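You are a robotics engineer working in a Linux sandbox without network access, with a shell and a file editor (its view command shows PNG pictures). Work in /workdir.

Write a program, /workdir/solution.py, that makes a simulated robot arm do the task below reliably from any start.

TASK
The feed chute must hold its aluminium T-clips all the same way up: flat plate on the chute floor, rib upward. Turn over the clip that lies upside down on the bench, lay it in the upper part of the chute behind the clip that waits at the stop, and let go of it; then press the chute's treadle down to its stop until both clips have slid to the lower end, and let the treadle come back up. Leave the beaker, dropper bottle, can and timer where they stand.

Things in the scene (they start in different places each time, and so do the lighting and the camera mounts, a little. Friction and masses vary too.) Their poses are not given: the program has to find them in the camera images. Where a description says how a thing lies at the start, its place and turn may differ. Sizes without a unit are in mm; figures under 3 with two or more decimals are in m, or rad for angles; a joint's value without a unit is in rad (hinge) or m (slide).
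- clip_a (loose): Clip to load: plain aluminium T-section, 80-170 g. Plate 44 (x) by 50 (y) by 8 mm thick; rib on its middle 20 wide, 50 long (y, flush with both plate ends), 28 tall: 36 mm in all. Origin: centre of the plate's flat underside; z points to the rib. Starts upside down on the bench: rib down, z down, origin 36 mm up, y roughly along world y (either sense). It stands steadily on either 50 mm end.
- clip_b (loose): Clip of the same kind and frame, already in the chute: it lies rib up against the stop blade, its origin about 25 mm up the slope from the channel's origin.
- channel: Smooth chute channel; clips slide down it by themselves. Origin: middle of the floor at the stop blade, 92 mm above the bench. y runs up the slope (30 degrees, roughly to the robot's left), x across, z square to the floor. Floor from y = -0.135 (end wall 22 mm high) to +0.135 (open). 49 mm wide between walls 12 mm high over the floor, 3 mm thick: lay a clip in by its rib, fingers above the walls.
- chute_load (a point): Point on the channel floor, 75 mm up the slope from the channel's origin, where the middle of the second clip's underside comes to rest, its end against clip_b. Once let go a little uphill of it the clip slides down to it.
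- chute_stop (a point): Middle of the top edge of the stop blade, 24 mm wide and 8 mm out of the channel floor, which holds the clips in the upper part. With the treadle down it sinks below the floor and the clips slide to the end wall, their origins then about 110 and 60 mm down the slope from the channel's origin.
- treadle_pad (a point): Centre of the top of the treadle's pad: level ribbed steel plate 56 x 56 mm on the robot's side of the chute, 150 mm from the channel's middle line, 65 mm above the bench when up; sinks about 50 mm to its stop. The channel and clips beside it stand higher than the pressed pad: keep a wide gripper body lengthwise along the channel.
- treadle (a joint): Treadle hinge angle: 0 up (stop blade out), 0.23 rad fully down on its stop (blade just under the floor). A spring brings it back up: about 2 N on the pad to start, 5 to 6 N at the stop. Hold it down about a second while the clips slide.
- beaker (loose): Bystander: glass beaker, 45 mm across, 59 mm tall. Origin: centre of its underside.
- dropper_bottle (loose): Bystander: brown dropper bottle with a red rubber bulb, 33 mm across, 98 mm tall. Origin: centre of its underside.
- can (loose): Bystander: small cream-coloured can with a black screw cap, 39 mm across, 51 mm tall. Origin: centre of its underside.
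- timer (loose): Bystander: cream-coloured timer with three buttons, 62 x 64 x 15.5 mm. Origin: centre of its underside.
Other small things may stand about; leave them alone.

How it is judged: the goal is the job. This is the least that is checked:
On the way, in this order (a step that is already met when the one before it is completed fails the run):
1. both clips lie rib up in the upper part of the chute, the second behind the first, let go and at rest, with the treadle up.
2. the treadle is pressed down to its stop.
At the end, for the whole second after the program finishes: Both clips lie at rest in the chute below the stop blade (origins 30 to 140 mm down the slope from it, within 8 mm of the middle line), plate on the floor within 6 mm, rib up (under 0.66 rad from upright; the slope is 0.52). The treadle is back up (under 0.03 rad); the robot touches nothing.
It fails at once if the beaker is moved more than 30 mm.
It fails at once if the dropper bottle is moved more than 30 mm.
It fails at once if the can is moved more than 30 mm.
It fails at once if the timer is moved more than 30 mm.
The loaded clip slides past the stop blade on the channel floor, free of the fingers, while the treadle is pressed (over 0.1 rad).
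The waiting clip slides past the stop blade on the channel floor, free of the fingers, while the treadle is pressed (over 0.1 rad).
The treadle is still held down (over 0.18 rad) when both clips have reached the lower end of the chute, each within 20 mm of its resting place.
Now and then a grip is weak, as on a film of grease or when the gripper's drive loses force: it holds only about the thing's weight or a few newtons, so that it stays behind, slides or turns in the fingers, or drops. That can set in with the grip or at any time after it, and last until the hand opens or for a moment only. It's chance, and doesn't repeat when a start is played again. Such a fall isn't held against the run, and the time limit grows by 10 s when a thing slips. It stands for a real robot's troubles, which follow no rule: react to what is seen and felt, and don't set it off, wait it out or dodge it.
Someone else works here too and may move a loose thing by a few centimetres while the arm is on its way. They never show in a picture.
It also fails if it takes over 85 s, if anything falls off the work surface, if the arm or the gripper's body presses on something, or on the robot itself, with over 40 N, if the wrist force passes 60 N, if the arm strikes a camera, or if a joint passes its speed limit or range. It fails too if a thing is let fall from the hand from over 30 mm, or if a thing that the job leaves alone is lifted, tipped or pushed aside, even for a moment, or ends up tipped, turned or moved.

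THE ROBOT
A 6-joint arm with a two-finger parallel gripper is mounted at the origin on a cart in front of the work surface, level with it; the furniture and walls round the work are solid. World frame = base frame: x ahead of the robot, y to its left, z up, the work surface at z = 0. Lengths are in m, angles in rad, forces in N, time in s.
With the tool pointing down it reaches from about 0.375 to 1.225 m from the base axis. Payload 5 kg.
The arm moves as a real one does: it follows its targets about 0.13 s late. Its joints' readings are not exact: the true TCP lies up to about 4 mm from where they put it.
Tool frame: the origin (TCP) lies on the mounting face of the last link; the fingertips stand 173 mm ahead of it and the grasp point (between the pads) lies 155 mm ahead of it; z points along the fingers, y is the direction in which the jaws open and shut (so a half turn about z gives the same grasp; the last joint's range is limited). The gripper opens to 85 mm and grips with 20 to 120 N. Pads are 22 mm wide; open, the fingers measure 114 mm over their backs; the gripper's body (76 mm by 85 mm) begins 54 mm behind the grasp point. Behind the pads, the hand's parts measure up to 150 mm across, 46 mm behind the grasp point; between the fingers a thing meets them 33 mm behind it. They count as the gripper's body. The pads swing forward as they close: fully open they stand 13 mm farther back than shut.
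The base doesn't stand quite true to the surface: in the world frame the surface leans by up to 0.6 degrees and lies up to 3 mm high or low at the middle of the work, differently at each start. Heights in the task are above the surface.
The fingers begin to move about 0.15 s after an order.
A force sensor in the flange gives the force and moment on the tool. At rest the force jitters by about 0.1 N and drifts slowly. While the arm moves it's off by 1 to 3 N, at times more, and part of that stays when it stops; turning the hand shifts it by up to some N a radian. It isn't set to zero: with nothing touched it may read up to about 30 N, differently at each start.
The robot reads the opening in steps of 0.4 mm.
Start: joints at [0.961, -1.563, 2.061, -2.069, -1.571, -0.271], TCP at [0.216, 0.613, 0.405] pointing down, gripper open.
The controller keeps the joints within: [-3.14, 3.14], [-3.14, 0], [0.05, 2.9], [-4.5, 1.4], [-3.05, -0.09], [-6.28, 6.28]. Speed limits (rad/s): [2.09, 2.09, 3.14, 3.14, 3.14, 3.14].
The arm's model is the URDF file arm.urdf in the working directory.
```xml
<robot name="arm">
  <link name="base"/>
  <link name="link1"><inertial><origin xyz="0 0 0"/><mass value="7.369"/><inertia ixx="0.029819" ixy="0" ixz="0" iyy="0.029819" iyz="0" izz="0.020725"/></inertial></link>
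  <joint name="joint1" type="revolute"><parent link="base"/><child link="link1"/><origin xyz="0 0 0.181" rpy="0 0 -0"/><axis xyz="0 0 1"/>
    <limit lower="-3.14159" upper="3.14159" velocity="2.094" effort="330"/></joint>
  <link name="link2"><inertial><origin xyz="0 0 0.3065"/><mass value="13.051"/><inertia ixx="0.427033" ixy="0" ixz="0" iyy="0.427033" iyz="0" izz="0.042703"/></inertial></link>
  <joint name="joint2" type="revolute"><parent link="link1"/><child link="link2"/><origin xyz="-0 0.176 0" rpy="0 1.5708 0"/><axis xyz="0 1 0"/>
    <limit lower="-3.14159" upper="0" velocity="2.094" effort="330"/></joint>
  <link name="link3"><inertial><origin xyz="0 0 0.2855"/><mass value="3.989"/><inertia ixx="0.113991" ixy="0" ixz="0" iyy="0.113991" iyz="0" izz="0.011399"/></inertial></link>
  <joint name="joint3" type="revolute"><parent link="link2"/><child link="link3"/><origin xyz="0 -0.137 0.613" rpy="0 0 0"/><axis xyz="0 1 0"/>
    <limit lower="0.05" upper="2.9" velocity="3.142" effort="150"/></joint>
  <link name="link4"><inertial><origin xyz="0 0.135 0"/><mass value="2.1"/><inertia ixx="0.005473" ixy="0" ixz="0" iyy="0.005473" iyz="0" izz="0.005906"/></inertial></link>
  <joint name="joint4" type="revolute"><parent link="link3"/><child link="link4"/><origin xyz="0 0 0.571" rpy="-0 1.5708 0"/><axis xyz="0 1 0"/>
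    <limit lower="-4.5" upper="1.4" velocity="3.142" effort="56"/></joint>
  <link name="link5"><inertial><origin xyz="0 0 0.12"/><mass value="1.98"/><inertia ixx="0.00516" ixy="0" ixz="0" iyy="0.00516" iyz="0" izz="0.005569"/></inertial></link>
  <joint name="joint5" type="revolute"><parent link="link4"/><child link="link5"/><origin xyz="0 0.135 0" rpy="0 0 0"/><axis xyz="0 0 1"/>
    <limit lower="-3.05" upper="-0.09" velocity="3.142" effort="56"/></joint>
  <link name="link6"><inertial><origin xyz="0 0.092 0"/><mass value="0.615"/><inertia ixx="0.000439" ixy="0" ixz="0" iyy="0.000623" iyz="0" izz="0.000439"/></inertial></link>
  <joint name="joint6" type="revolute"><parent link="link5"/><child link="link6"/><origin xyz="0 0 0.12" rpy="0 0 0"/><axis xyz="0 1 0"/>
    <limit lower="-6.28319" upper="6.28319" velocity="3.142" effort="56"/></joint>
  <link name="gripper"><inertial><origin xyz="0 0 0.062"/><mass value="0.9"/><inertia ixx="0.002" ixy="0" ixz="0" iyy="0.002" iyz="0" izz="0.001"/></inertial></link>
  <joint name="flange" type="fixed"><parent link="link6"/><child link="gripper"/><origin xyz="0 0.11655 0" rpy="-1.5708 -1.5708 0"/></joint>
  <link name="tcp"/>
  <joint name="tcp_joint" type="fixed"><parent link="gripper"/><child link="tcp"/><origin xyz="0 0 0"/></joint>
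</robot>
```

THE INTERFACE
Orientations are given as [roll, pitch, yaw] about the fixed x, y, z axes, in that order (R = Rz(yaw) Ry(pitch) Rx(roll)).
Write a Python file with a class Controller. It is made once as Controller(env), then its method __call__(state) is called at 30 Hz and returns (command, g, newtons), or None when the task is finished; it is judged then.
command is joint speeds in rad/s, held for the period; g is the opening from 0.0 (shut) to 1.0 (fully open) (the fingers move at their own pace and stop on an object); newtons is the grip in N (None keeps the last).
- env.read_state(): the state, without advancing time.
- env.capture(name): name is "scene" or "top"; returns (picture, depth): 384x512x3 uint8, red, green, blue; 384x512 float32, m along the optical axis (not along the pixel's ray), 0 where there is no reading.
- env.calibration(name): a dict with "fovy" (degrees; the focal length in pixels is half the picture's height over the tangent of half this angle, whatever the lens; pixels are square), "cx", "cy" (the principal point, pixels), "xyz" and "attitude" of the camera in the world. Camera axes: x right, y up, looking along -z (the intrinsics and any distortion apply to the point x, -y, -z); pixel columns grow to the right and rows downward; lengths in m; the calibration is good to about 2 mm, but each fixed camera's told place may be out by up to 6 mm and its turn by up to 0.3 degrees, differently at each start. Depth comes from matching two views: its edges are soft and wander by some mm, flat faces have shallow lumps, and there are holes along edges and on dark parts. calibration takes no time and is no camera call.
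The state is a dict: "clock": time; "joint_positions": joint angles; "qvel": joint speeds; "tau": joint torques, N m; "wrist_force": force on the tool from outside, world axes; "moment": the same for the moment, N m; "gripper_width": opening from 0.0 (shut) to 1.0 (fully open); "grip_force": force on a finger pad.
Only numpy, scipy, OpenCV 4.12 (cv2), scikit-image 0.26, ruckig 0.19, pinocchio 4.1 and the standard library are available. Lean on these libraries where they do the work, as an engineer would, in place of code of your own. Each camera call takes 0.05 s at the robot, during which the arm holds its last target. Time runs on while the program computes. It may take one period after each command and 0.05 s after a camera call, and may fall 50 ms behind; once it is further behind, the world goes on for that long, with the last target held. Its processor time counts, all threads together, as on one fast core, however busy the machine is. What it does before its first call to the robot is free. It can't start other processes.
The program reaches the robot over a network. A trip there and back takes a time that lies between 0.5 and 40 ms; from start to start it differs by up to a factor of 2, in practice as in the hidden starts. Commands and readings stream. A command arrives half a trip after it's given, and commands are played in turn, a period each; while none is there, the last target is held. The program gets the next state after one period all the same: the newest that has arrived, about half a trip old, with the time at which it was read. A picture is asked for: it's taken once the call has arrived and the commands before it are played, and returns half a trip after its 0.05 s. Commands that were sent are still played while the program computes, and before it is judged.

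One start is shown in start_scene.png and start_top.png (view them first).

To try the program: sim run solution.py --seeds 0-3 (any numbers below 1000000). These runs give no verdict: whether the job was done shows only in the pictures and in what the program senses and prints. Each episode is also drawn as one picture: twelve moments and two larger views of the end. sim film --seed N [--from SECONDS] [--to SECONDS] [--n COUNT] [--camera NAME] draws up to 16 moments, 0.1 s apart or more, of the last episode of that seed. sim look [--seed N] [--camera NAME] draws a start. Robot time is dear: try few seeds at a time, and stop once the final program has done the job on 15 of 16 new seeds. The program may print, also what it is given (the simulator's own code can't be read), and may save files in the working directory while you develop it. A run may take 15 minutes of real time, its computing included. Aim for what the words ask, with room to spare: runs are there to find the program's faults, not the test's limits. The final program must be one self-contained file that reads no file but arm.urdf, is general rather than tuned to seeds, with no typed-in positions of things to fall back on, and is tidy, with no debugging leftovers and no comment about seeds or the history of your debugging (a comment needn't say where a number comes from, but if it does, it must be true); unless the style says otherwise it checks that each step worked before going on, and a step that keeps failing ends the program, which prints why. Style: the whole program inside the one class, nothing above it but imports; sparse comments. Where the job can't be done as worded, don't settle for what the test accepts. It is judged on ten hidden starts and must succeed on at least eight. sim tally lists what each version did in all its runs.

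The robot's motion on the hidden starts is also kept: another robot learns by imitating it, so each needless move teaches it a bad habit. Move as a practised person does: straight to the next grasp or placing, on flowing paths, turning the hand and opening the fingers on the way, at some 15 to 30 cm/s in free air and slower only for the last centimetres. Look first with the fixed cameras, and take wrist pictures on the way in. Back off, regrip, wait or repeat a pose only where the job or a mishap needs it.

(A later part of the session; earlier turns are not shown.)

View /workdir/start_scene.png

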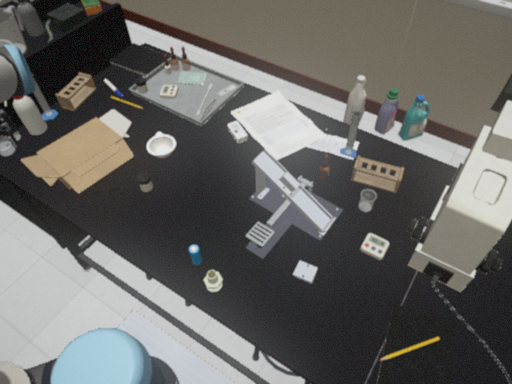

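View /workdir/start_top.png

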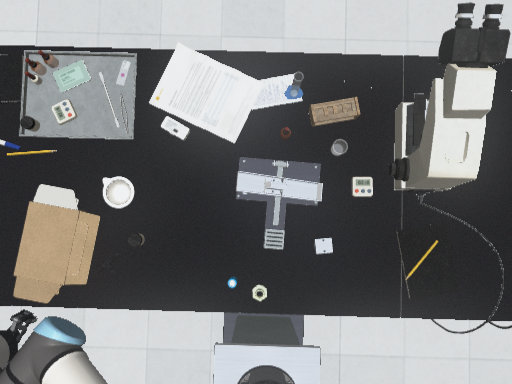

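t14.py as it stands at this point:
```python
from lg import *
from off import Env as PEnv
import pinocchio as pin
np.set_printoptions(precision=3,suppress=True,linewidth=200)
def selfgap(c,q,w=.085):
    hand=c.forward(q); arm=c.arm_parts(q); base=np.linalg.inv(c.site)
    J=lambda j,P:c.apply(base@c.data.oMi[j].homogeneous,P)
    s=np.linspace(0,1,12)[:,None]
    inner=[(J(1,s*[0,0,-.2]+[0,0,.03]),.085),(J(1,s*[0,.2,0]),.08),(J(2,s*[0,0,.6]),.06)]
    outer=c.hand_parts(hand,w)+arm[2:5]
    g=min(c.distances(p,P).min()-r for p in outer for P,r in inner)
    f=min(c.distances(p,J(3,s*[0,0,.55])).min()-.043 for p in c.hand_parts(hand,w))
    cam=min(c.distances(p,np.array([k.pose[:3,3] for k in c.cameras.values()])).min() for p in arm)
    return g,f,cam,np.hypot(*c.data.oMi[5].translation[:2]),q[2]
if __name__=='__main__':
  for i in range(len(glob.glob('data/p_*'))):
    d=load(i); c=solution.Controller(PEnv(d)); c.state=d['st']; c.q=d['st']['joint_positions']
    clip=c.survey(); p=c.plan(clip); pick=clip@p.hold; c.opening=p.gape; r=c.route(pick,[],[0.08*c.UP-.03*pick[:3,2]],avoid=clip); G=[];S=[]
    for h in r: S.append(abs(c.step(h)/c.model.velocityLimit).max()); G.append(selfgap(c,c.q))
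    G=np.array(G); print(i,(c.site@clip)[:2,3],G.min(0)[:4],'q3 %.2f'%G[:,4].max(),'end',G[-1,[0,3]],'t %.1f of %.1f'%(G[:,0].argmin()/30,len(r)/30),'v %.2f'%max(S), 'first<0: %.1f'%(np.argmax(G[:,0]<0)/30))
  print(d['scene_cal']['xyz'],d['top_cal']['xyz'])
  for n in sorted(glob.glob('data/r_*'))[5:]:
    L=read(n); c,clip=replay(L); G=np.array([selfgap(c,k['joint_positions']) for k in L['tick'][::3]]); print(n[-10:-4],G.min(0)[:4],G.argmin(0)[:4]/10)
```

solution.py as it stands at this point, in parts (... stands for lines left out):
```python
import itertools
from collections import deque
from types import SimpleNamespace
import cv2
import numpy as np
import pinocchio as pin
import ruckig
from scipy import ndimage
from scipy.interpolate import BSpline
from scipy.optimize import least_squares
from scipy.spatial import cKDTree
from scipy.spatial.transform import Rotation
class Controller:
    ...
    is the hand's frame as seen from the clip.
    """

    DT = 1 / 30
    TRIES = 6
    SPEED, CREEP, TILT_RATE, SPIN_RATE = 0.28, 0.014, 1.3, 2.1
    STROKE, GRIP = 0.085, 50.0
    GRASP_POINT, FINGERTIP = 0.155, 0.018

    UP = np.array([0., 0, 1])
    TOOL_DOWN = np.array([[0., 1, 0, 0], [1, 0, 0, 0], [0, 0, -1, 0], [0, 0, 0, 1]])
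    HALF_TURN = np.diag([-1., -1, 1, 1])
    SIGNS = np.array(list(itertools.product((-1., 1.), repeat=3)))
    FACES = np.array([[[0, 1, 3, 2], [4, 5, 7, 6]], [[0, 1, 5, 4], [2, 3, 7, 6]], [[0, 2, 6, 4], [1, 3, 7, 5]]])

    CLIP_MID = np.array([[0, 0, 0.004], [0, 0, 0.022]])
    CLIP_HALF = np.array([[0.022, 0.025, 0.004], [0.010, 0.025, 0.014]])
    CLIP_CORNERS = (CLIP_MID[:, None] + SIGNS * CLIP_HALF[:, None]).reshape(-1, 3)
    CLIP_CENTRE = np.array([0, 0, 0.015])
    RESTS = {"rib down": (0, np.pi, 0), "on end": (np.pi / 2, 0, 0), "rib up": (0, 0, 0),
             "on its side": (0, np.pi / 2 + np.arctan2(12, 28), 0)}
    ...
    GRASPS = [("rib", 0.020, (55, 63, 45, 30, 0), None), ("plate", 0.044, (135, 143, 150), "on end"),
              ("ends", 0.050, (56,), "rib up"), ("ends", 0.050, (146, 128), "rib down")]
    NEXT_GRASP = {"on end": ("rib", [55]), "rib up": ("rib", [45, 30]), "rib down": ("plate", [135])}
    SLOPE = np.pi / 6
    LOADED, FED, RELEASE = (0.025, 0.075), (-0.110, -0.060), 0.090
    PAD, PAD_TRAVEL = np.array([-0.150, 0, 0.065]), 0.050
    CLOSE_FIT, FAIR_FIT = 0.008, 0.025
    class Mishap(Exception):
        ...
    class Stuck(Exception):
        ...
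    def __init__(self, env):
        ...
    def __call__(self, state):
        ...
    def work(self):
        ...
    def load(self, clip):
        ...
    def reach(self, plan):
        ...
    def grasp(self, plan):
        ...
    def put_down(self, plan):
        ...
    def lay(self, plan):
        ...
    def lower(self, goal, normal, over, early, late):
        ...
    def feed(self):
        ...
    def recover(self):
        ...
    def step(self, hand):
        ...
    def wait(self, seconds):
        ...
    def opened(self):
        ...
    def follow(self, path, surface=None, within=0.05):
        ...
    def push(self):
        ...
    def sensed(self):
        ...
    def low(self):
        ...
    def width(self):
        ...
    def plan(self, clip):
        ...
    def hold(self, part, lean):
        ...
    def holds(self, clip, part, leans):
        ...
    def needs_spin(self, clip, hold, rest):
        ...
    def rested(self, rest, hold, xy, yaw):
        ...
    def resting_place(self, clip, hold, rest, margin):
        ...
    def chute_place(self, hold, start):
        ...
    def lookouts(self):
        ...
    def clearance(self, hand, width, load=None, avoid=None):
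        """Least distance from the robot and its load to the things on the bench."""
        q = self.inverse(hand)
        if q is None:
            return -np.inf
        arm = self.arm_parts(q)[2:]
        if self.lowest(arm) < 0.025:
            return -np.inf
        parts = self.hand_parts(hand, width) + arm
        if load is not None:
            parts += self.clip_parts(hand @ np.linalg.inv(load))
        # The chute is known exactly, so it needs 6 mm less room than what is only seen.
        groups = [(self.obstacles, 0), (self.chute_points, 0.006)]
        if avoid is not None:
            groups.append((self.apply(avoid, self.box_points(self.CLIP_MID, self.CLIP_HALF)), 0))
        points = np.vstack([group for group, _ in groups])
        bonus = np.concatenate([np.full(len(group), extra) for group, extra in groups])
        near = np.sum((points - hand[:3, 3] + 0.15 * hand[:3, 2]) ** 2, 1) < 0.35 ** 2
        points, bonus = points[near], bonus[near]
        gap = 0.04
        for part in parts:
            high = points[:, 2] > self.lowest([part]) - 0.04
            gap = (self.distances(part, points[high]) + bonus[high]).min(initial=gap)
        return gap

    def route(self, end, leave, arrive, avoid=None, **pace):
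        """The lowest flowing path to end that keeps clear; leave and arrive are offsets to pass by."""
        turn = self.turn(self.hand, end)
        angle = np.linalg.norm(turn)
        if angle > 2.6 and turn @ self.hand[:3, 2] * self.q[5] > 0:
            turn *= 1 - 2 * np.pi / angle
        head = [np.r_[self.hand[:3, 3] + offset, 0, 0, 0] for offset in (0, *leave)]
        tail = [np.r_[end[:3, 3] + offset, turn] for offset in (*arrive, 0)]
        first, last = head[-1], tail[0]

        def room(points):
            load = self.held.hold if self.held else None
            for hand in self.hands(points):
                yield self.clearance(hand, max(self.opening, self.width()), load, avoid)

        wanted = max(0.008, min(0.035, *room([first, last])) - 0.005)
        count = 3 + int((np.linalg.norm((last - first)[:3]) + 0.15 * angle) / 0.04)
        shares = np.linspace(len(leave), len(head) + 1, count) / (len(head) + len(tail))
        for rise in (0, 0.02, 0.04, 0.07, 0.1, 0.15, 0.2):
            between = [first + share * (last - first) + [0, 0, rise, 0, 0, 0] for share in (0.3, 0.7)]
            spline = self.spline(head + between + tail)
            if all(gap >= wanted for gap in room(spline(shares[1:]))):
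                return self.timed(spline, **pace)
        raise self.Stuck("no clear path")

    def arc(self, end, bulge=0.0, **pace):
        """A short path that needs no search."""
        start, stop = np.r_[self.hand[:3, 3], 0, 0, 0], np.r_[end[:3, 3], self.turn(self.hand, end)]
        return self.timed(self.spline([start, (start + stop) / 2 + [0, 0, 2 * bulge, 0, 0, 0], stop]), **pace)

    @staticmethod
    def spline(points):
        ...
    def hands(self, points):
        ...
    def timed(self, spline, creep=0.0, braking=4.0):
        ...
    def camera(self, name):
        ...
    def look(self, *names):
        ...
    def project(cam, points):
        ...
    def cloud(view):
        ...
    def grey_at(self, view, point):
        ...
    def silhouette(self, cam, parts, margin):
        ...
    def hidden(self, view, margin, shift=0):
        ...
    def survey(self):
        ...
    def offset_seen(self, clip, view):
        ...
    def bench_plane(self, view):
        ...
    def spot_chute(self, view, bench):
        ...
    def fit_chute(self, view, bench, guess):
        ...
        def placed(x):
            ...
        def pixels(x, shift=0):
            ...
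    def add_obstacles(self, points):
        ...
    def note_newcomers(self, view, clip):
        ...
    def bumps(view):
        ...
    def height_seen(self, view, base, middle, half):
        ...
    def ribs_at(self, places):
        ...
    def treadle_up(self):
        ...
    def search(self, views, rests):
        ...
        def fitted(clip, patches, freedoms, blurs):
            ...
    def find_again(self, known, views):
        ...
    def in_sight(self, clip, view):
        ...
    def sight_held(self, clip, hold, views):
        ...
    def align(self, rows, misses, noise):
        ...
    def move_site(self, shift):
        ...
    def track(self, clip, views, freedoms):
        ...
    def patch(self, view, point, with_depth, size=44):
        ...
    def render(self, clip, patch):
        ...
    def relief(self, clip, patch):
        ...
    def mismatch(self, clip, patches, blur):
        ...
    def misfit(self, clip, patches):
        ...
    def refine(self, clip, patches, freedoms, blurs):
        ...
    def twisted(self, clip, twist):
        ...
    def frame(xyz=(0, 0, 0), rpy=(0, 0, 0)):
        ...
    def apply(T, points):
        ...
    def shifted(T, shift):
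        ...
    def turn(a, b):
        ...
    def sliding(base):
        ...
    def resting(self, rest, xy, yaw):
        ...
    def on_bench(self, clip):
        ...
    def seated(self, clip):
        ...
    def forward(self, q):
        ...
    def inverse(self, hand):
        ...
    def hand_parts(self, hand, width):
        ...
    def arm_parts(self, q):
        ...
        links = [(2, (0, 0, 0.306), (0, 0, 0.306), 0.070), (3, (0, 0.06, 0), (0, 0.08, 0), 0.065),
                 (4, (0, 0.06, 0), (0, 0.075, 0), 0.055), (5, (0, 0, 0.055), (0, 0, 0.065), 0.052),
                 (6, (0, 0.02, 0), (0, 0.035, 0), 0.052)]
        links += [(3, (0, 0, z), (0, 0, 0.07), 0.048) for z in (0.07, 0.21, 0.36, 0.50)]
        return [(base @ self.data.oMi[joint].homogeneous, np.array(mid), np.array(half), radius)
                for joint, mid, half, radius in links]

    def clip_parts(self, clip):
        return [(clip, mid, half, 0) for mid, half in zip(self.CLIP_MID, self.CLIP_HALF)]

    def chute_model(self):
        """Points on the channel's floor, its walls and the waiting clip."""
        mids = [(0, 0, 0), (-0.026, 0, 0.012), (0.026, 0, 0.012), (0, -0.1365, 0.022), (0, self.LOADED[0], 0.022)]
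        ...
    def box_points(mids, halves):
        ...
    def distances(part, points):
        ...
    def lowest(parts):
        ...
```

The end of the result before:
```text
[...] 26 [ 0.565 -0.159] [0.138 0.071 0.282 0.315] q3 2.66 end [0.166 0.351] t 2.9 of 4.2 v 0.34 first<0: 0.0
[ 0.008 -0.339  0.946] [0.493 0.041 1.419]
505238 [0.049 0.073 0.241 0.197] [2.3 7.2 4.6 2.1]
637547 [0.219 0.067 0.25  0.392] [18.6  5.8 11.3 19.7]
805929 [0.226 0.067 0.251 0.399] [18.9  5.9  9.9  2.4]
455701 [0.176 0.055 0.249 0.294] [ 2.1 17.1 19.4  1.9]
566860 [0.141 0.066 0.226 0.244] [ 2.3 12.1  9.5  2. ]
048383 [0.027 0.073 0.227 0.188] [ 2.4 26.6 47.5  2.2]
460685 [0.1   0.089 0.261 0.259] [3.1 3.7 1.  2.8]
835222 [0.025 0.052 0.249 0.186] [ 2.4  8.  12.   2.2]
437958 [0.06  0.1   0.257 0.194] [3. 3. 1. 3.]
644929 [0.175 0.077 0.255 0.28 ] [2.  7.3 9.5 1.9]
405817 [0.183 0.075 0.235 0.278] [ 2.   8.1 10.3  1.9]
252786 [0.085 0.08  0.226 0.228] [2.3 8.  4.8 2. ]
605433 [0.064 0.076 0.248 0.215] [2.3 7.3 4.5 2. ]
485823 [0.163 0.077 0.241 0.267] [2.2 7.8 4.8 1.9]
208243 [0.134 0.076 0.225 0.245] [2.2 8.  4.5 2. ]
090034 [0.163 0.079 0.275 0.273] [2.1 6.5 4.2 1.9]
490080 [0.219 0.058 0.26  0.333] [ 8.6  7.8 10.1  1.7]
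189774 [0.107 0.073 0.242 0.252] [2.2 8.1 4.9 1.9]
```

```bash
cd /workdir && python3 - <<'E'
s=open('solution.py').read()
old='''        for rise in (0, 0.02, 0.04, 0.07, 0.1, 0.15, 0.2):
            between = [first + share * (last - first) + [0, 0, rise, 0, 0, 0] for share in (0.3, 0.7)]
            spline = self.spline(head + between + tail)
            if all(gap >= wanted for gap in room(spline(shares[1:]))):
                return self.timed(spline, **pace)
        raise self.Stuck("no clear path")
'''
new='''        between = self.round_base(first, last)
        for rise in (0, 0.02, 0.04, 0.07, 0.1, 0.15, 0.2):
            spline = self.spline([*head, *(between + [0, 0, rise, 0, 0, 0]), *tail])
            if all(gap >= wanted for gap in room(spline(shares[1:]))):
                return self.timed(spline, **pace)
        raise self.Stuck("no clear path")

    def round_base(self, first, last):
        """Two points between first and last, pushed outwards where the wrist would pass near the base."""
        shares = np.array([[0], [0.3], [0.7], [1]])
        points = first + shares * (last - first)
        wrists = (self.hands(points) @ [0, 0, -self.WRIST, 1] - np.linalg.inv(self.site)[:, 3])[:, :2]
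        radii = np.linalg.norm(wrists, axis=1, keepdims=True)
        wanted = np.minimum(radii[0] + shares * (radii[-1] - radii[0]), 0.42)
        points[:, :2] += wrists * np.maximum(wanted / radii - 1, 0)
        return points[1:3]
'''
assert old in s; s=s.replace(old,new)
s=s.replace("    GRASP_POINT, FINGERTIP = 0.155, 0.018\n","    GRASP_POINT, FINGERTIP, WRIST = 0.155, 0.018, 0.272\n")
old=s[s.index('        """Least distance from the robot and its load'):s.index('        if load is not None:\n            parts += self.clip_parts(hand @')]
new='''        """Least distance from the robot and its load to the things on the bench; none if it folds onto itself."""
        q = self.inverse(hand)
        if q is None:
            return -np.inf
        arm, parts = self.arm_parts(q)[2:], self.hand_parts(hand, width)
        trunk = self.trunk_points(q)
        if self.lowest(arm) < 0.025 or min(self.distances(part, trunk).min() for part in parts + arm[:3]) < 0.14:
            return -np.inf
        parts += arm
'''
s=s.replace(old,new)
s=s.replace('''    def clip_parts(self, clip):''','''    def trunk_points(self, q):
        """Points on the middle lines of the base, the shoulder and the lower half of the upper arm."""
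        pin.forwardKinematics(self.model, self.data, q)
        lines = [(1, (0, 0, -0.18)), (1, (0, 0.2, 0)), (2, (0, 0, 0.3))]
        points = [self.apply(self.data.oMi[joint].homogeneous, np.linspace((0, 0, 0), end, 6)) for joint, end in lines]
        return self.apply(np.linalg.inv(self.site), np.vstack(points))

    def clip_parts(self, clip):''')
open('solution.py','w').write(s)
t=open('t14.py').read()
t=t[:t.index("  print(d['scene_cal']")].replace("'first<0: %.1f'%(np.argmax(G[:,0]<0)/30)","'z %.3f'%r[len(r)//2][2,3],'clear %.3f'%min(C),'len %.2f / %.2f'%(np.linalg.norm(np.diff(r[:,:3,3],axis=0),axis=1).sum(),np.linalg.norm((r[0]-r[-1])[:3,3]))").replace("G=[];S=[]","G=[];S=[];C=[]").replace("G.append(selfgap(c,c.q))","G.append(selfgap(c,c.q)); C.append(c.clearance(h,.085))")
open('t14.py','w').write(t)
E
awk 'length>120' solution.py; OMP_NUM_THREADS=1 python3 t14.py
```

```text
0 [ 0.52  -0.131] [0.159 0.101 0.262 0.27 ] q3 2.60 end [0.243 0.429] t 1.9 of 4.2 v 0.43 z 0.176 clear 0.040 len 0.90 / 0.84
1 [ 0.535 -0.129] [0.166 0.101 0.267 0.273] q3 2.59 end [0.296 0.495] t 1.8 of 4.2 v 0.44 z 0.178 clear 0.040 len 0.90 / 0.84
2 [ 0.411 -0.198] [0.135 0.102 0.248 0.247] q3 2.60 end [0.272 0.462] t 2.1 of 4.3 v 0.49 z 0.181 clear 0.040 len 0.94 / 0.87
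3 [ 0.536 -0.206] [0.157 0.077 0.285 0.324] q3 2.63 end [0.182 0.365] t 3.0 of 4.3 v 0.32 z 0.177 clear 0.022 len 0.94 / 0.90
4 [ 0.587 -0.18 ] [0.249 0.076 0.296 0.399] q3 2.44 end [0.257 0.452] t 2.8 of 4.3 v 0.26 z 0.174 clear 0.026 len 0.93 / 0.89
5 [ 0.418 -0.201] [0.141 0.101 0.239 0.246] q3 2.63 end [0.228 0.408] t 1.9 of 4.4 v 0.47 z 0.180 clear 0.040 len 0.95 / 0.87
6 [ 0.481 -0.043] [0.18  0.102 0.275 0.285] q3 2.56 end [0.263 0.447] t 1.7 of 3.9 v 0.43 z 0.176 clear 0.040 len 0.81 / 0.75
7 [ 0.558 -0.083] [0.242 0.102 0.283 0.336] q3 2.45 end [0.334 0.54 ] t 1.7 of 4.0 v 0.36 z 0.179 clear 0.029 len 0.87 / 0.81
8 [ 0.499 -0.137] [0.175 0.102 0.254 0.29 ] q3 2.53 end [0.344 0.557] t 2.0 of 4.2 v 0.43 z 0.180 clear 0.028 len 0.90 / 0.84
9 [ 0.55  -0.234] [0.15  0.101 0.248 0.256] q3 2.61 end [0.312 0.517] t 2.0 of 4.5 v 0.46 z 0.183 clear 0.040 len 1.00 / 0.94
10 [ 0.541 -0.096] [0.224 0.102 0.285 0.332] q3 2.46 end [0.375 0.609] t 1.9 of 4.1 v 0.38 z 0.180 clear 0.040 len 0.87 / 0.82
11 [ 0.401 -0.25 ] [0.113 0.102 0.221 0.251] q3 2.57 end [0.333 0.541] t 2.1 of 4.5 v 0.48 z 0.179 clear 0.040 len 0.98 / 0.92
12 [ 0.463 -0.202] [0.134 0.102 0.232 0.257] q3 2.58 end [0.331 0.538] t 2.1 of 4.3 v 0.48 z 0.176 clear 0.040 len 0.94 / 0.89
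13 [ 0.369 -0.346] [0.18  0.082 0.301 0.33 ] q3 2.47 end [0.267 0.463] t 2.2 of 4.6 v 0.29 z 0.178 clear 0.019 len 1.03 / 0.99
14 [ 0.41  -0.231] [0.113 0.102 0.246 0.254] q3 2.57 end [0.337 0.546] t 2.1 of 4.4 v 0.48 z 0.176 clear 0.040 len 0.96 / 0.90
15 [ 0.501 -0.081] [0.187 0.102 0.286 0.301] q3 2.52 end [0.33  0.538] t 2.0 of 4.0 v 0.42 z 0.175 clear 0.040 len 0.85 / 0.79
16 [ 0.438 -0.209] [0.139 0.101 0.236 0.245] q3 2.63 end [0.234 0.417] t 1.9 of 4.4 v 0.47 z 0.185 clear 0.040 len 0.96 / 0.89
17 [ 0.589 -0.194] [0.182 0.078 0.309 0.344] q3 2.58 end [0.213 0.397] t 2.9 of 4.3 v 0.30 z 0.176 clear 0.040 len 0.94 / 0.91
18 [ 0.351 -0.253] [0.108 0.102 0.252 0.234] q3 2.61 end [0.264 0.463] t 2.2 of 4.5 v 0.51 z 0.182 clear 0.040 len 0.98 / 0.91
19 [ 0.518 -0.122] [0.191 0.102 0.26  0.3  ] q3 2.51 end [0.35  0.566] t 2.0 of 4.1 v 0.42 z 0.176 clear 0.031 len 0.89 / 0.83
20 [ 0.404 -0.123] [0.157 0.101 0.273 0.261] q3 2.60 end [0.194 0.369] t 1.8 of 4.2 v 0.45 z 0.178 clear 0.040 len 0.88 / 0.79
21 [ 0.45  -0.267] [0.117 0.102 0.216 0.246] q3 2.59 end [0.343 0.558] t 2.2 of 4.5 v 0.49 z 0.183 clear 0.040 len 1.00 / 0.94
22 [ 0.418 -0.298] [0.112 0.102 0.195 0.236] q3 2.61 end [0.325 0.531] t 2.2 of 4.6 v 0.50 z 0.182 clear 0.040 len 1.03 / 0.97
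23 [ 0.557 -0.11 ] [0.25  0.103 0.298 0.357] q3 2.41 end [0.386 0.625] t 1.8 of 4.2 v 0.36 z 0.179 clear 0.038 len 0.89 / 0.84
24 [ 0.533 -0.319] [0.157 0.077 0.273 0.313] q3 2.62 end [0.213 0.396] t 3.0 of 4.6 v 0.29 z 0.180 clear 0.040 len 1.04 / 1.00
25 [ 0.332 -0.262] [0.114 0.101 0.285 0.217] q3 2.67 end [0.185 0.36 ] t 2.0 of 4.7 v 0.52 z 0.181 clear 0.040 len 1.02 / 0.91
26 [ 0.565 -0.159] [0.138 0.071 0.282 0.315] q3 2.66 end [0.166 0.351] t 2.9 of 4.2 v 0.34 z 0.177 clear 0.030 len 0.91 / 0.87
```

```bash
cd /workdir && python3 - <<'E'
s=open('solution.py').read()
old=s[s.index("        shares = np.array([[0], [0.3], [0.7], [1]])"):s.index("    def arc(self, end")]
new='''        shares = np.linspace(0, 1, 11)[:, None]
        points = first + shares * (last - first)
        wrists = (self.hands(points) @ [0, 0, -self.WRIST, 1] - np.linalg.inv(self.site)[:, 3])[:, :2]
        radii = np.linalg.norm(wrists, axis=1, keepdims=True)
        wanted = np.minimum(radii[0] + shares * (radii[-1] - radii[0]), 0.32)
        points[:, :2] += max(wrists * np.maximum(wanted / radii - 1, 0), key=np.linalg.norm)
        return points[[3, 7]]

'''
s=s.replace(old,new)
open('solution.py','w').write(s)
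E
OMP_NUM_THREADS=1 python3 t14.py
```

```text
0 [ 0.52  -0.131] [0.133 0.101 0.262 0.243] q3 2.64 end [0.243 0.429] t 2.0 of 4.1 v 0.49 z 0.174 clear 0.040 len 0.89 / 0.84
1 [ 0.535 -0.129] [0.161 0.101 0.267 0.268] q3 2.59 end [0.296 0.495] t 1.8 of 4.2 v 0.45 z 0.178 clear 0.040 len 0.90 / 0.84
2 [ 0.411 -0.198] [0.082 0.102 0.248 0.223] q3 2.63 end [0.272 0.462] t 2.2 of 4.3 v 0.55 z 0.178 clear 0.040 len 0.93 / 0.87
3 [ 0.536 -0.206] [0.157 0.077 0.285 0.324] q3 2.63 end [0.182 0.365] t 3.0 of 4.3 v 0.32 z 0.177 clear 0.022 len 0.94 / 0.90
4 [ 0.587 -0.18 ] [0.249 0.076 0.296 0.399] q3 2.44 end [0.257 0.452] t 2.8 of 4.3 v 0.26 z 0.174 clear 0.026 len 0.93 / 0.89
5 [ 0.418 -0.201] [0.105 0.101 0.239 0.227] q3 2.66 end [0.228 0.408] t 2.3 of 4.3 v 0.52 z 0.178 clear 0.040 len 0.93 / 0.87
6 [ 0.481 -0.043] [0.163 0.102 0.275 0.272] q3 2.58 end [0.263 0.447] t 2.0 of 3.8 v 0.46 z 0.175 clear 0.040 len 0.80 / 0.75
7 [ 0.558 -0.083] [0.242 0.102 0.283 0.336] q3 2.45 end [0.334 0.54 ] t 1.7 of 4.0 v 0.36 z 0.179 clear 0.029 len 0.87 / 0.81
8 [ 0.499 -0.137] [0.175 0.102 0.254 0.29 ] q3 2.53 end [0.344 0.557] t 2.0 of 4.2 v 0.43 z 0.180 clear 0.028 len 0.90 / 0.84
9 [ 0.55  -0.234] [0.142 0.102 0.248 0.246] q3 2.63 end [0.312 0.517] t 2.0 of 4.5 v 0.48 z 0.182 clear 0.040 len 1.00 / 0.94
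10 [ 0.541 -0.096] [0.224 0.102 0.285 0.332] q3 2.46 end [0.375 0.609] t 1.9 of 4.1 v 0.38 z 0.180 clear 0.040 len 0.87 / 0.82
11 [ 0.401 -0.25 ] [0.084 0.102 0.221 0.232] q3 2.60 end [0.333 0.541] t 2.1 of 4.4 v 0.53 z 0.178 clear 0.040 len 0.97 / 0.92
12 [ 0.463 -0.202] [0.124 0.102 0.232 0.251] q3 2.59 end [0.331 0.538] t 2.1 of 4.3 v 0.49 z 0.176 clear 0.040 len 0.94 / 0.89
13 [ 0.369 -0.346] [0.18  0.082 0.301 0.33 ] q3 2.47 end [0.267 0.463] t 2.2 of 4.6 v 0.29 z 0.178 clear 0.019 len 1.03 / 0.99
14 [ 0.41  -0.231] [0.096 0.102 0.246 0.242] q3 2.58 end [0.337 0.546] t 2.1 of 4.4 v 0.51 z 0.176 clear 0.040 len 0.96 / 0.90
15 [ 0.501 -0.081] [0.187 0.102 0.286 0.301] q3 2.52 end [0.33  0.538] t 2.0 of 4.0 v 0.42 z 0.175 clear 0.040 len 0.85 / 0.79
16 [ 0.438 -0.209] [0.104 0.101 0.236 0.223] q3 2.67 end [0.234 0.417] t 2.3 of 4.3 v 0.53 z 0.182 clear 0.040 len 0.94 / 0.89
17 [ 0.589 -0.194] [0.182 0.078 0.309 0.344] q3 2.58 end [0.213 0.397] t 2.9 of 4.3 v 0.30 z 0.176 clear 0.040 len 0.94 / 0.91
18 [ 0.351 -0.253] [0.083 0.102 0.252 0.228] q3 2.62 end [0.264 0.463] t 2.3 of 4.5 v 0.53 z 0.179 clear 0.040 len 0.97 / 0.91
19 [ 0.518 -0.122] [0.191 0.102 0.26  0.3  ] q3 2.51 end [0.35  0.566] t 2.0 of 4.1 v 0.42 z 0.176 clear 0.031 len 0.89 / 0.83
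20 [ 0.404 -0.123] [0.099 0.101 0.275 0.229] q3 2.65 end [0.194 0.369] t 2.3 of 4.0 v 0.53 z 0.177 clear 0.040 len 0.85 / 0.79
21 [ 0.45  -0.267] [0.1   0.102 0.216 0.234] q3 2.61 end [0.343 0.558] t 2.1 of 4.5 v 0.52 z 0.183 clear 0.040 len 1.00 / 0.94
22 [ 0.418 -0.298] [0.096 0.102 0.195 0.227] q3 2.62 end [0.325 0.531] t 2.2 of 4.6 v 0.53 z 0.180 clear 0.040 len 1.02 / 0.97
23 [ 0.557 -0.11 ] [0.25  0.103 0.298 0.357] q3 2.41 end [0.386 0.625] t 1.8 of 4.2 v 0.36 z 0.179 clear 0.038 len 0.89 / 0.84
24 [ 0.533 -0.319] [0.153 0.077 0.273 0.309] q3 2.63 end [0.213 0.396] t 2.9 of 4.6 v 0.30 z 0.180 clear 0.040 len 1.04 / 1.00
25 [ 0.332 -0.262] [0.104 0.101 0.286 0.227] q3 2.67 end [0.185 0.36 ] t 2.9 of 4.6 v 0.49 z 0.181 clear 0.040 len 1.01 / 0.91
26 [ 0.565 -0.159] [0.138 0.071 0.282 0.315] q3 2.66 end [0.166 0.351] t 2.9 of 4.2 v 0.34 z 0.177 clear 0.030 len 0.91 / 0.87
```

```bash
cd /workdir && sed -i 's/(radii\[-1\] - radii\[0\]), 0.32)/(radii[-1] - radii[0]), 0.39)/' solution.py && OMP_NUM_THREADS=1 python3 t14.py
```

```text
0 [ 0.52  -0.131] [0.167 0.101 0.262 0.285] q3 2.59 end [0.243 0.429] t 2.1 of 4.2 v 0.41 z 0.175 clear 0.040 len 0.90 / 0.84
1 [ 0.535 -0.129] [0.173 0.101 0.267 0.283] q3 2.57 end [0.296 0.495] t 1.9 of 4.2 v 0.43 z 0.178 clear 0.040 len 0.90 / 0.84
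2 [ 0.411 -0.198] [0.162 0.101 0.248 0.279] q3 2.57 end [0.272 0.462] t 2.4 of 4.4 v 0.42 z 0.179 clear 0.040 len 0.94 / 0.87
3 [ 0.536 -0.206] [0.157 0.077 0.285 0.324] q3 2.63 end [0.182 0.365] t 3.0 of 4.3 v 0.32 z 0.177 clear 0.022 len 0.94 / 0.90
4 [ 0.587 -0.18 ] [0.249 0.076 0.296 0.399] q3 2.44 end [0.257 0.452] t 2.8 of 4.3 v 0.26 z 0.174 clear 0.026 len 0.93 / 0.89
5 [ 0.418 -0.201] [0.168 0.101 0.239 0.284] q3 2.58 end [0.228 0.408] t 2.3 of 4.5 v 0.40 z 0.179 clear 0.040 len 0.96 / 0.87
6 [ 0.481 -0.043] [0.178 0.101 0.275 0.285] q3 2.56 end [0.263 0.447] t 2.1 of 3.8 v 0.44 z 0.176 clear 0.040 len 0.80 / 0.75
7 [ 0.558 -0.083] [0.242 0.102 0.283 0.336] q3 2.45 end [0.334 0.54 ] t 1.7 of 4.0 v 0.36 z 0.179 clear 0.029 len 0.87 / 0.81
8 [ 0.499 -0.137] [0.175 0.102 0.254 0.29 ] q3 2.53 end [0.344 0.557] t 2.0 of 4.2 v 0.43 z 0.180 clear 0.028 len 0.90 / 0.84
9 [ 0.55  -0.234] [0.173 0.101 0.248 0.285] q3 2.57 end [0.312 0.517] t 2.0 of 4.5 v 0.40 z 0.183 clear 0.040 len 1.00 / 0.94
10 [ 0.541 -0.096] [0.224 0.102 0.285 0.332] q3 2.46 end [0.375 0.609] t 1.9 of 4.1 v 0.38 z 0.180 clear 0.040 len 0.87 / 0.82
11 [ 0.401 -0.25 ] [0.167 0.102 0.221 0.291] q3 2.52 end [0.333 0.541] t 2.3 of 4.5 v 0.41 z 0.178 clear 0.040 len 0.99 / 0.92
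12 [ 0.463 -0.202] [0.174 0.102 0.232 0.286] q3 2.54 end [0.331 0.538] t 2.2 of 4.4 v 0.42 z 0.176 clear 0.040 len 0.95 / 0.89
13 [ 0.369 -0.346] [0.18  0.082 0.301 0.33 ] q3 2.47 end [0.267 0.463] t 2.2 of 4.6 v 0.29 z 0.178 clear 0.019 len 1.03 / 0.99
14 [ 0.41  -0.231] [0.16  0.102 0.246 0.288] q3 2.53 end [0.337 0.546] t 2.2 of 4.4 v 0.42 z 0.176 clear 0.040 len 0.97 / 0.90
15 [ 0.501 -0.081] [0.187 0.102 0.286 0.301] q3 2.52 end [0.33  0.538] t 2.0 of 4.0 v 0.42 z 0.175 clear 0.040 len 0.85 / 0.79
16 [ 0.438 -0.209] [0.163 0.101 0.236 0.279] q3 2.59 end [0.234 0.417] t 2.3 of 4.5 v 0.41 z 0.185 clear 0.040 len 0.97 / 0.89
17 [ 0.589 -0.194] [0.182 0.078 0.309 0.344] q3 2.58 end [0.213 0.397] t 2.9 of 4.3 v 0.30 z 0.176 clear 0.040 len 0.94 / 0.91
18 [ 0.351 -0.253] [0.158 0.102 0.252 0.284] q3 2.55 end [0.264 0.463] t 2.6 of 4.6 v 0.41 z 0.179 clear 0.040 len 1.00 / 0.91
19 [ 0.518 -0.122] [0.191 0.102 0.26  0.3  ] q3 2.51 end [0.35  0.566] t 2.0 of 4.1 v 0.42 z 0.176 clear 0.031 len 0.89 / 0.83
20 [ 0.404 -0.123] [0.156 0.101 0.284 0.284] q3 2.58 end [0.194 0.369] t 2.9 of 4.2 v 0.41 z 0.177 clear 0.040 len 0.88 / 0.79
21 [ 0.45  -0.267] [0.173 0.102 0.216 0.283] q3 2.55 end [0.343 0.558] t 2.2 of 4.6 v 0.42 z 0.183 clear 0.040 len 1.01 / 0.94
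22 [ 0.418 -0.298] [0.182 0.102 0.195 0.286] q3 2.55 end [0.325 0.531] t 2.4 of 4.7 v 0.41 z 0.181 clear 0.040 len 1.04 / 0.97
23 [ 0.557 -0.11 ] [0.25  0.103 0.298 0.357] q3 2.41 end [0.386 0.625] t 1.8 of 4.2 v 0.36 z 0.179 clear 0.038 len 0.89 / 0.84
24 [ 0.533 -0.319] [0.153 0.077 0.273 0.309] q3 2.63 end [0.213 0.396] t 2.9 of 4.6 v 0.30 z 0.180 clear 0.040 len 1.04 / 1.00
25 [ 0.332 -0.262] [0.151 0.1   0.286 0.281] q3 2.61 end [0.185 0.36 ] t 3.6 of 4.9 v 0.39 z 0.181 clear 0.040 len 1.06 / 0.91
26 [ 0.565 -0.159] [0.138 0.071 0.282 0.315] q3 2.66 end [0.166 0.351] t 2.9 of 4.2 v 0.34 z 0.177 clear 0.030 len 0.91 / 0.87
```

```bash
cd /workdir && nproc && cat > dry.py <<'E'
from t14 import *
import sys, time
from multiprocessing import Pool
def job(c,clip):
    R={'gap':1,'self':1,'fore':1,'lag':0,'n':0,'v':0,'cpu':0}; where={}
    def play(path,tag,check=True,avoid=None):
        for i,h in enumerate(path):
            v=abs(c.step(h)/c.model.velocityLimit); R['n']+=1
            if v.max()>R['v']: R['v']=v.max(); where['v']=tag+'/j%d'%(v.argmax()+1)
            lag=np.linalg.norm((c.forward(c.q)-h)[:3,3])
            if lag>R['lag']: R['lag']=lag; where['lag']=tag
            if i%3==0:
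                g=selfgap(c,c.q,c.opening)
                if g[0]<R['self']: R['self']=g[0]; where['self']=tag
                R['fore']=min(R['fore'],g[1])
                if check and (tag not in('lay','feed') or np.linalg.norm(h[:3,3]-path[-1 if tag=='lay' else 0][:3,3])>.08 and np.linalg.norm(h[:3,3]-path[-1][:3,3])>.08):
                    k=c.clearance(h,c.opening,c.held.hold if c.held else None)
                    if k<R['gap']: R['gap']=k; where['gap']=tag
    def width(w): c.opening=w; c.state=dict(c.state,gripper_width=w/.085)
    tag='plan'
    try:
        t=time.process_time(); p=c.plan(clip); R['cpu']=time.process_time()-t; pick=clip@p.hold; width(p.gape); tag='reach'
        play(c.route(pick,[],[0.08*c.UP-.03*pick[:3,2]],avoid=clip),tag); seq=[]
        for _ in range(4):
            c.held=p; width(p.width); seq.append('%s%s'%(p.rest,'*' if p.rest and c.needs_spin(p.clip,p.hold,p.rest) else ''))
            if p.rest is None: break
            tag='down'; place=p.goal@p.hold
            play(c.route(place,np.outer([.035] if c.low() else [.02,.07],c.UP),np.outer([.035,.008],c.UP),creep=.008),tag)
            c.held=None; width(p.width+.018); tag='plan2'; p=c.plan(p.goal); pick=p.clip@p.hold; tag='swing'
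            if p.rest is None and pick[:3,1]@c.hand[:3,1]>.99: play(c.arc(pick,.006),tag)
            else: width(p.gape); tag='reach2'; seq.append('R'); play(c.route(pick,np.outer([.02,.06],c.UP),[0.08*c.UP-.03*pick[:3,2]],avoid=p.clip),tag)
        tag='lay'; n=c.channel[:3,2]; place=c.chute_place(p.hold,c.hand)@p.hold
        play(c.route(place,np.outer([.035],c.UP),np.outer([.075,.014],n),creep=.014),tag); c.held=None; width(.027); tag='feed'
        pad=c.frame(c.PAD+c.FINGERTIP*c.UP,[0,0,np.pi/2])@c.TOOL_DOWN
        if pad[:3,1]@c.hand[:3,1]<-.2: pad=pad@c.HALF_TURN
        play(c.route(c.shifted(pad,-.05*c.UP),np.outer([.015,.05],n),np.outer([.127,.062],c.UP),creep=.006,braking=2.2),tag)
    except c.Stuck as e: return 'STUCK %s %s'%(tag,e),R,where
    return seq,R,where
def one(i):
    d=load(i); c=solution.Controller(PEnv(d)); c.state=d['st']; c.q=d['st']['joint_positions']; clip0=c.survey(); rng=np.random.default_rng(i); out=[]
    tree=solution.cKDTree(np.vstack([c.obstacles,c.chute_points])[:,:2]); k=0
    while k<int(sys.argv[1]):
        if k==0: clip=clip0
        else:
            xy=c.apply(np.linalg.inv(c.site),np.array([rng.uniform(.31,.62),rng.uniform(-.38,-.03),0]))[:2]
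            if tree.query(xy)[0]<.085 or np.hypot(*c.apply(c.site,np.r_[xy,0])[:2])<.40 or xy[1]>-.13: continue
            clip=c.resting('rib down',xy,rng.uniform(-1,1))
        k+=1; c.state=d['st']; c.q=d['st']['joint_positions']; c.hand=c.forward(c.q); c.held=None; c.opening=.085
        seq,R,w=job(c,clip); W=c.site@clip
        out.append((i,k,W[:2,3].round(2),round(np.degrees(np.arctan(-W[0,1]/W[1,1]))),round(tree.query(clip[:2,3])[0],3),seq,{a:round(float(b),3) for a,b in R.items()},w))
    return out
if __name__=='__main__':
    rows=sum(Pool(8).map(one,range(len(glob.glob('data/p_*')))),[])
    print(len(rows)); from collections import Counter; print(Counter(str(r[5]) for r in rows))
    for r in rows:
        R=r[6]
        if isinstance(r[5],str) or R['gap']<.012 or R['self']<.06 or R['lag']>.008 or R['fore']<.03 or R['cpu']>6: print(*r)
    for k in rows[0][6]: print(k,np.percentile([r[6][k] for r in rows],[0,5,50,95,100]))
    print(Counter(r[7].get('v') for r in rows if r[6]['v']>.79))
E
time OMP_NUM_THREADS=1 python3 dry.py 10
```

```text
4
270
Counter({"['on end', 'None']": 240, "['on end*', 'None']": 26, "['rib down', 'R', 'on end', 'None']": 2, "STUCK reach the hand can't reach its next pose": 2})
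17 8 [ 0.49 -0.22] 51 0.159 STUCK reach the hand can't reach its next pose {'gap': -inf, 'self': 0.061, 'fore': 0.087, 'lag': 0.0, 'n': 98.0, 'v': 0.396, 'cpu': 0.398} {'v': 'reach/j1', 'lag': 'reach', 'self': 'reach', 'gap': 'reach'}
18 9 [ 0.48 -0.24] 48 0.141 ['on end*', 'None'] {'gap': -inf, 'self': 0.062, 'fore': 0.057, 'lag': 0.001, 'n': 524.0, 'v': 0.8, 'cpu': 0.047} {'v': 'down/j6', 'lag': 'down', 'self': 'reach', 'gap': 'reach'}
26 4 [ 0.47 -0.26] 51 0.124 STUCK reach the hand can't reach its next pose {'gap': -inf, 'self': 0.06, 'fore': 0.089, 'lag': 0.0, 'n': 98.0, 'v': 0.415, 'cpu': 0.052} {'v': 'reach/j1', 'lag': 'reach', 'self': 'reach', 'gap': 'reach'}
gap [  nan 0.015 0.018 0.02  0.021]
self [0.06  0.1   0.152 0.199 0.222]
fore [0.054 0.064 0.075 0.078 0.089]
lag [0.    0.    0.    0.    0.001]
n [ 98.   468.45 487.5  508.55 629.  ]
v [0.396 0.568 0.589 0.776 0.8  ]
cpu [0.017 0.02  0.025 0.084 1.588]
Counter({'down/j6': 10})
numpy/lib/_function_base_impl.py:4671: RuntimeWarning: invalid value encountered in subtract
  diff_b_a = subtract(b, a)

real	2m22.906s
user	8m11.705s
sys	0m3.220s
```

```bash
cd /workdir && cat > t15.py <<'E'
from dry import *
for i,xy,yaw in ((17,(.49,-.22),51),(18,(.48,-.24),48),(26,(.47,-.26),51),(26,(.42,-.2),51),(26,(.36,-.25),55),(26,(.36,-.25),-55)):
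    d=load(i); c=solution.Controller(PEnv(d)); c.state=d['st']; c.q=d['st']['joint_positions']; c.survey()
    a=np.radians(yaw)-np.arctan2(c.site[1,0],c.site[0,0]); clip=c.resting('rib down',c.apply(np.linalg.inv(c.site),np.r_[xy,0])[:2],a); print(i,xy,yaw)
    for h in c.holds(clip,'plate',(135,143,150)):
        pick=clip@h; q=c.inverse(pick); W=c.site@pick
        print('   ',W[:3,2],c.needs_spin(clip,h,'on end'),'%.3f'%c.clearance(pick,.085),'wrist r %.3f'%np.hypot(*(W@[0,0,-.272,1])[:2]),None if q is None else np.round(selfgap(c,q),3))
    print(job(c,clip))
E
OMP_NUM_THREADS=1 python3 t15.py
```

```text
17 (0.49, -0.22) 51
    [ 0.554 -0.44  -0.707] True 0.040 wrist r 0.347 [0.077 0.061 0.31  0.277 2.775]
    [-0.545  0.45  -0.707] False -0.024 wrist r 0.731 [0.397 0.105 0.293 0.649 2.005]
    [ 0.473 -0.373 -0.798] True 0.040 wrist r 0.374 [0.095 0.075 0.277 0.292 2.748]
    [-0.463  0.385 -0.799] False 0.003 wrist r 0.703 [0.378 0.105 0.285 0.61  2.078]
    [ 0.394 -0.308 -0.866] True 0.040 wrist r 0.400 [0.116 0.086 0.278 0.309 2.709]
    [-0.383  0.321 -0.866] False 0.033 wrist r 0.676 [0.359 0.104 0.283 0.576 2.143]
("STUCK reach the hand can't reach its next pose", {'gap': -inf, 'self': np.float64(0.058736006793943044), 'fore': np.float64(0.08445048473096382), 'lag': np.float64(2.849976733351195e-07), 'n': 100, 'v': np.float64(0.39118962519062583), 'cpu': 0.41346481300000004}, {'v': 'reach/j1', 'lag': 'reach', 'self': 'reach', 'gap': 'reach'})
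18 (0.48, -0.24) 48
    [ 0.524 -0.479 -0.704] True 0.040 wrist r 0.348 [0.079 0.061 0.306 0.279 2.773]
    [-0.527  0.467 -0.71 ] False -0.044 wrist r 0.730 [0.396 0.105 0.285 0.647 2.006]
    [ 0.445 -0.41  -0.796] True 0.040 wrist r 0.375 [0.097 0.075 0.273 0.294 2.746]
    [-0.449  0.396 -0.801] False -0.015 wrist r 0.702 [0.378 0.105 0.278 0.609 2.078]
    [ 0.369 -0.342 -0.864] True 0.040 wrist r 0.400 [0.118 0.087 0.274 0.31  2.707]
    [-0.374  0.327 -0.868] False 0.018 wrist r 0.675 [0.359 0.104 0.277 0.575 2.143]
("STUCK reach the hand can't reach its next pose", {'gap': -inf, 'self': np.float64(0.060692676318727476), 'fore': np.float64(0.08285650083864131), 'lag': np.float64(2.8363581157420217e-07), 'n': 104, 'v': np.float64(0.38321198047129507), 'cpu': 0.0466237619999994}, {'v': 'reach/j1', 'lag': 'reach', 'self': 'reach', 'gap': 'reach'})
26 (0.47, -0.26) 51
    [ 0.552 -0.443 -0.707] True 0.040 wrist r 0.342 [0.07  0.059 0.275 0.272 2.786]
    [-0.547  0.447 -0.707] False -0.049 wrist r 0.734 [0.397 0.105 0.264 0.651 2.002]
    [ 0.47  -0.376 -0.798] True 0.040 wrist r 0.370 [0.09  0.074 0.237 0.288 2.757]
    [-0.465  0.381 -0.799] False -0.026 wrist r 0.706 [0.378 0.105 0.254 0.613 2.075]
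    [ 0.392 -0.312 -0.866] True 0.040 wrist r 0.397 [0.112 0.086 0.238 0.306 2.716]
    [-0.386  0.318 -0.866] False 0.008 wrist r 0.678 [0.359 0.104 0.251 0.578 2.141]
("STUCK reach the hand can't reach its next pose", {'gap': -inf, 'self': np.float64(0.06325514092655722), 'fore': np.float64(0.08861249843833262), 'lag': np.float64(1.0153173627116842e-06), 'n': 99, 'v': np.float64(0.41030763209262827), 'cpu': 0.05102093200000013}, {'v': 'reach/j1', 'lag': 'reach', 'self': 'reach', 'gap': 'reach'})
26 (0.42, -0.2) 51
    [ 0.552 -0.443 -0.707] True -inf wrist r 0.275 None
    [-0.547  0.447 -0.707] False 0.017 wrist r 0.660 [0.358 0.105 0.255 0.578 2.149]
    [ 0.47  -0.376 -0.798] True -inf wrist r 0.301 None
    [-0.465  0.381 -0.799] False 0.040 wrist r 0.632 [0.334 0.105 0.254 0.54  2.218]
    [ 0.392 -0.312 -0.866] True -inf wrist r 0.327 None
    [-0.386  0.318 -0.866] False 0.040 wrist r 0.605 [0.312 0.104 0.259 0.506 2.281]
(['on end', 'None'], {'gap': np.float64(0.021316511044176537), 'self': np.float64(0.1545059412437811), 'fore': np.float64(0.06666266828659168), 'lag': np.float64(1.3967294375927895e-06), 'n': 487, 'v': np.float64(0.586903318808207), 'cpu': 0.02848142900000017}, {'v': 'feed/j6', 'lag': 'lay', 'self': 'reach', 'gap': 'feed'})
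26 (0.36, -0.25) 55
    [ 0.582 -0.403 -0.706] True -inf wrist r 0.239 None
    [-0.577  0.408 -0.708] False 0.040 wrist r 0.637 [0.342 0.104 0.238 0.554 2.196]
    [ 0.496 -0.343 -0.798] True -inf wrist r 0.267 None
    [-0.49   0.348 -0.799] False 0.040 wrist r 0.609 [0.318 0.104 0.243 0.516 2.265]
    [ 0.413 -0.284 -0.866] True -inf wrist r 0.295 None
    [-0.407  0.29  -0.866] False 0.040 wrist r 0.581 [0.294 0.104 0.252 0.482 2.328]
(['on end', 'None'], {'gap': np.float64(0.021316511044176565), 'self': np.float64(0.12705231026410302), 'fore': np.float64(0.07515824067658813), 'lag': np.float64(1.2671474192854218e-06), 'n': 492, 'v': np.float64(0.586903318808207), 'cpu': 0.023115509000000145}, {'v': 'feed/j6', 'lag': 'down', 'self': 'reach', 'gap': 'feed'})
26 (0.36, -0.25) -55
    [-0.577 -0.403 -0.71 ] True 0.040 wrist r 0.540 [0.245 0.085 0.282 0.435 2.444]
    [ 0.582  0.408 -0.704] False 0.040 wrist r 0.414 [0.138 0.101 0.281 0.321 2.659]
    [-0.49  -0.343 -0.801] True 0.040 wrist r 0.522 [0.228 0.09  0.278 0.413 2.481]
    [ 0.496  0.348 -0.796] False 0.040 wrist r 0.412 [0.131 0.1   0.305 0.313 2.67 ]
    [-0.407 -0.284 -0.868] True 0.040 wrist r 0.505 [0.215 0.093 0.279 0.396 2.511]
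    [ 0.413  0.29  -0.864] False 0.040 wrist r 0.412 [0.129 0.099 0.321 0.31  2.672]
(['on end', 'None'], {'gap': np.float64(0.021316511044176447), 'self': np.float64(0.11203642254492742), 'fore': np.float64(0.07515783827720346), 'lag': np.float64(8.841400767529615e-07), 'n': 505, 'v': np.float64(0.5869033188082028), 'cpu': 0.023183733999999845}, {'v': 'feed/j6', 'lag': 'lay', 'self': 'down', 'gap': 'feed'})
```

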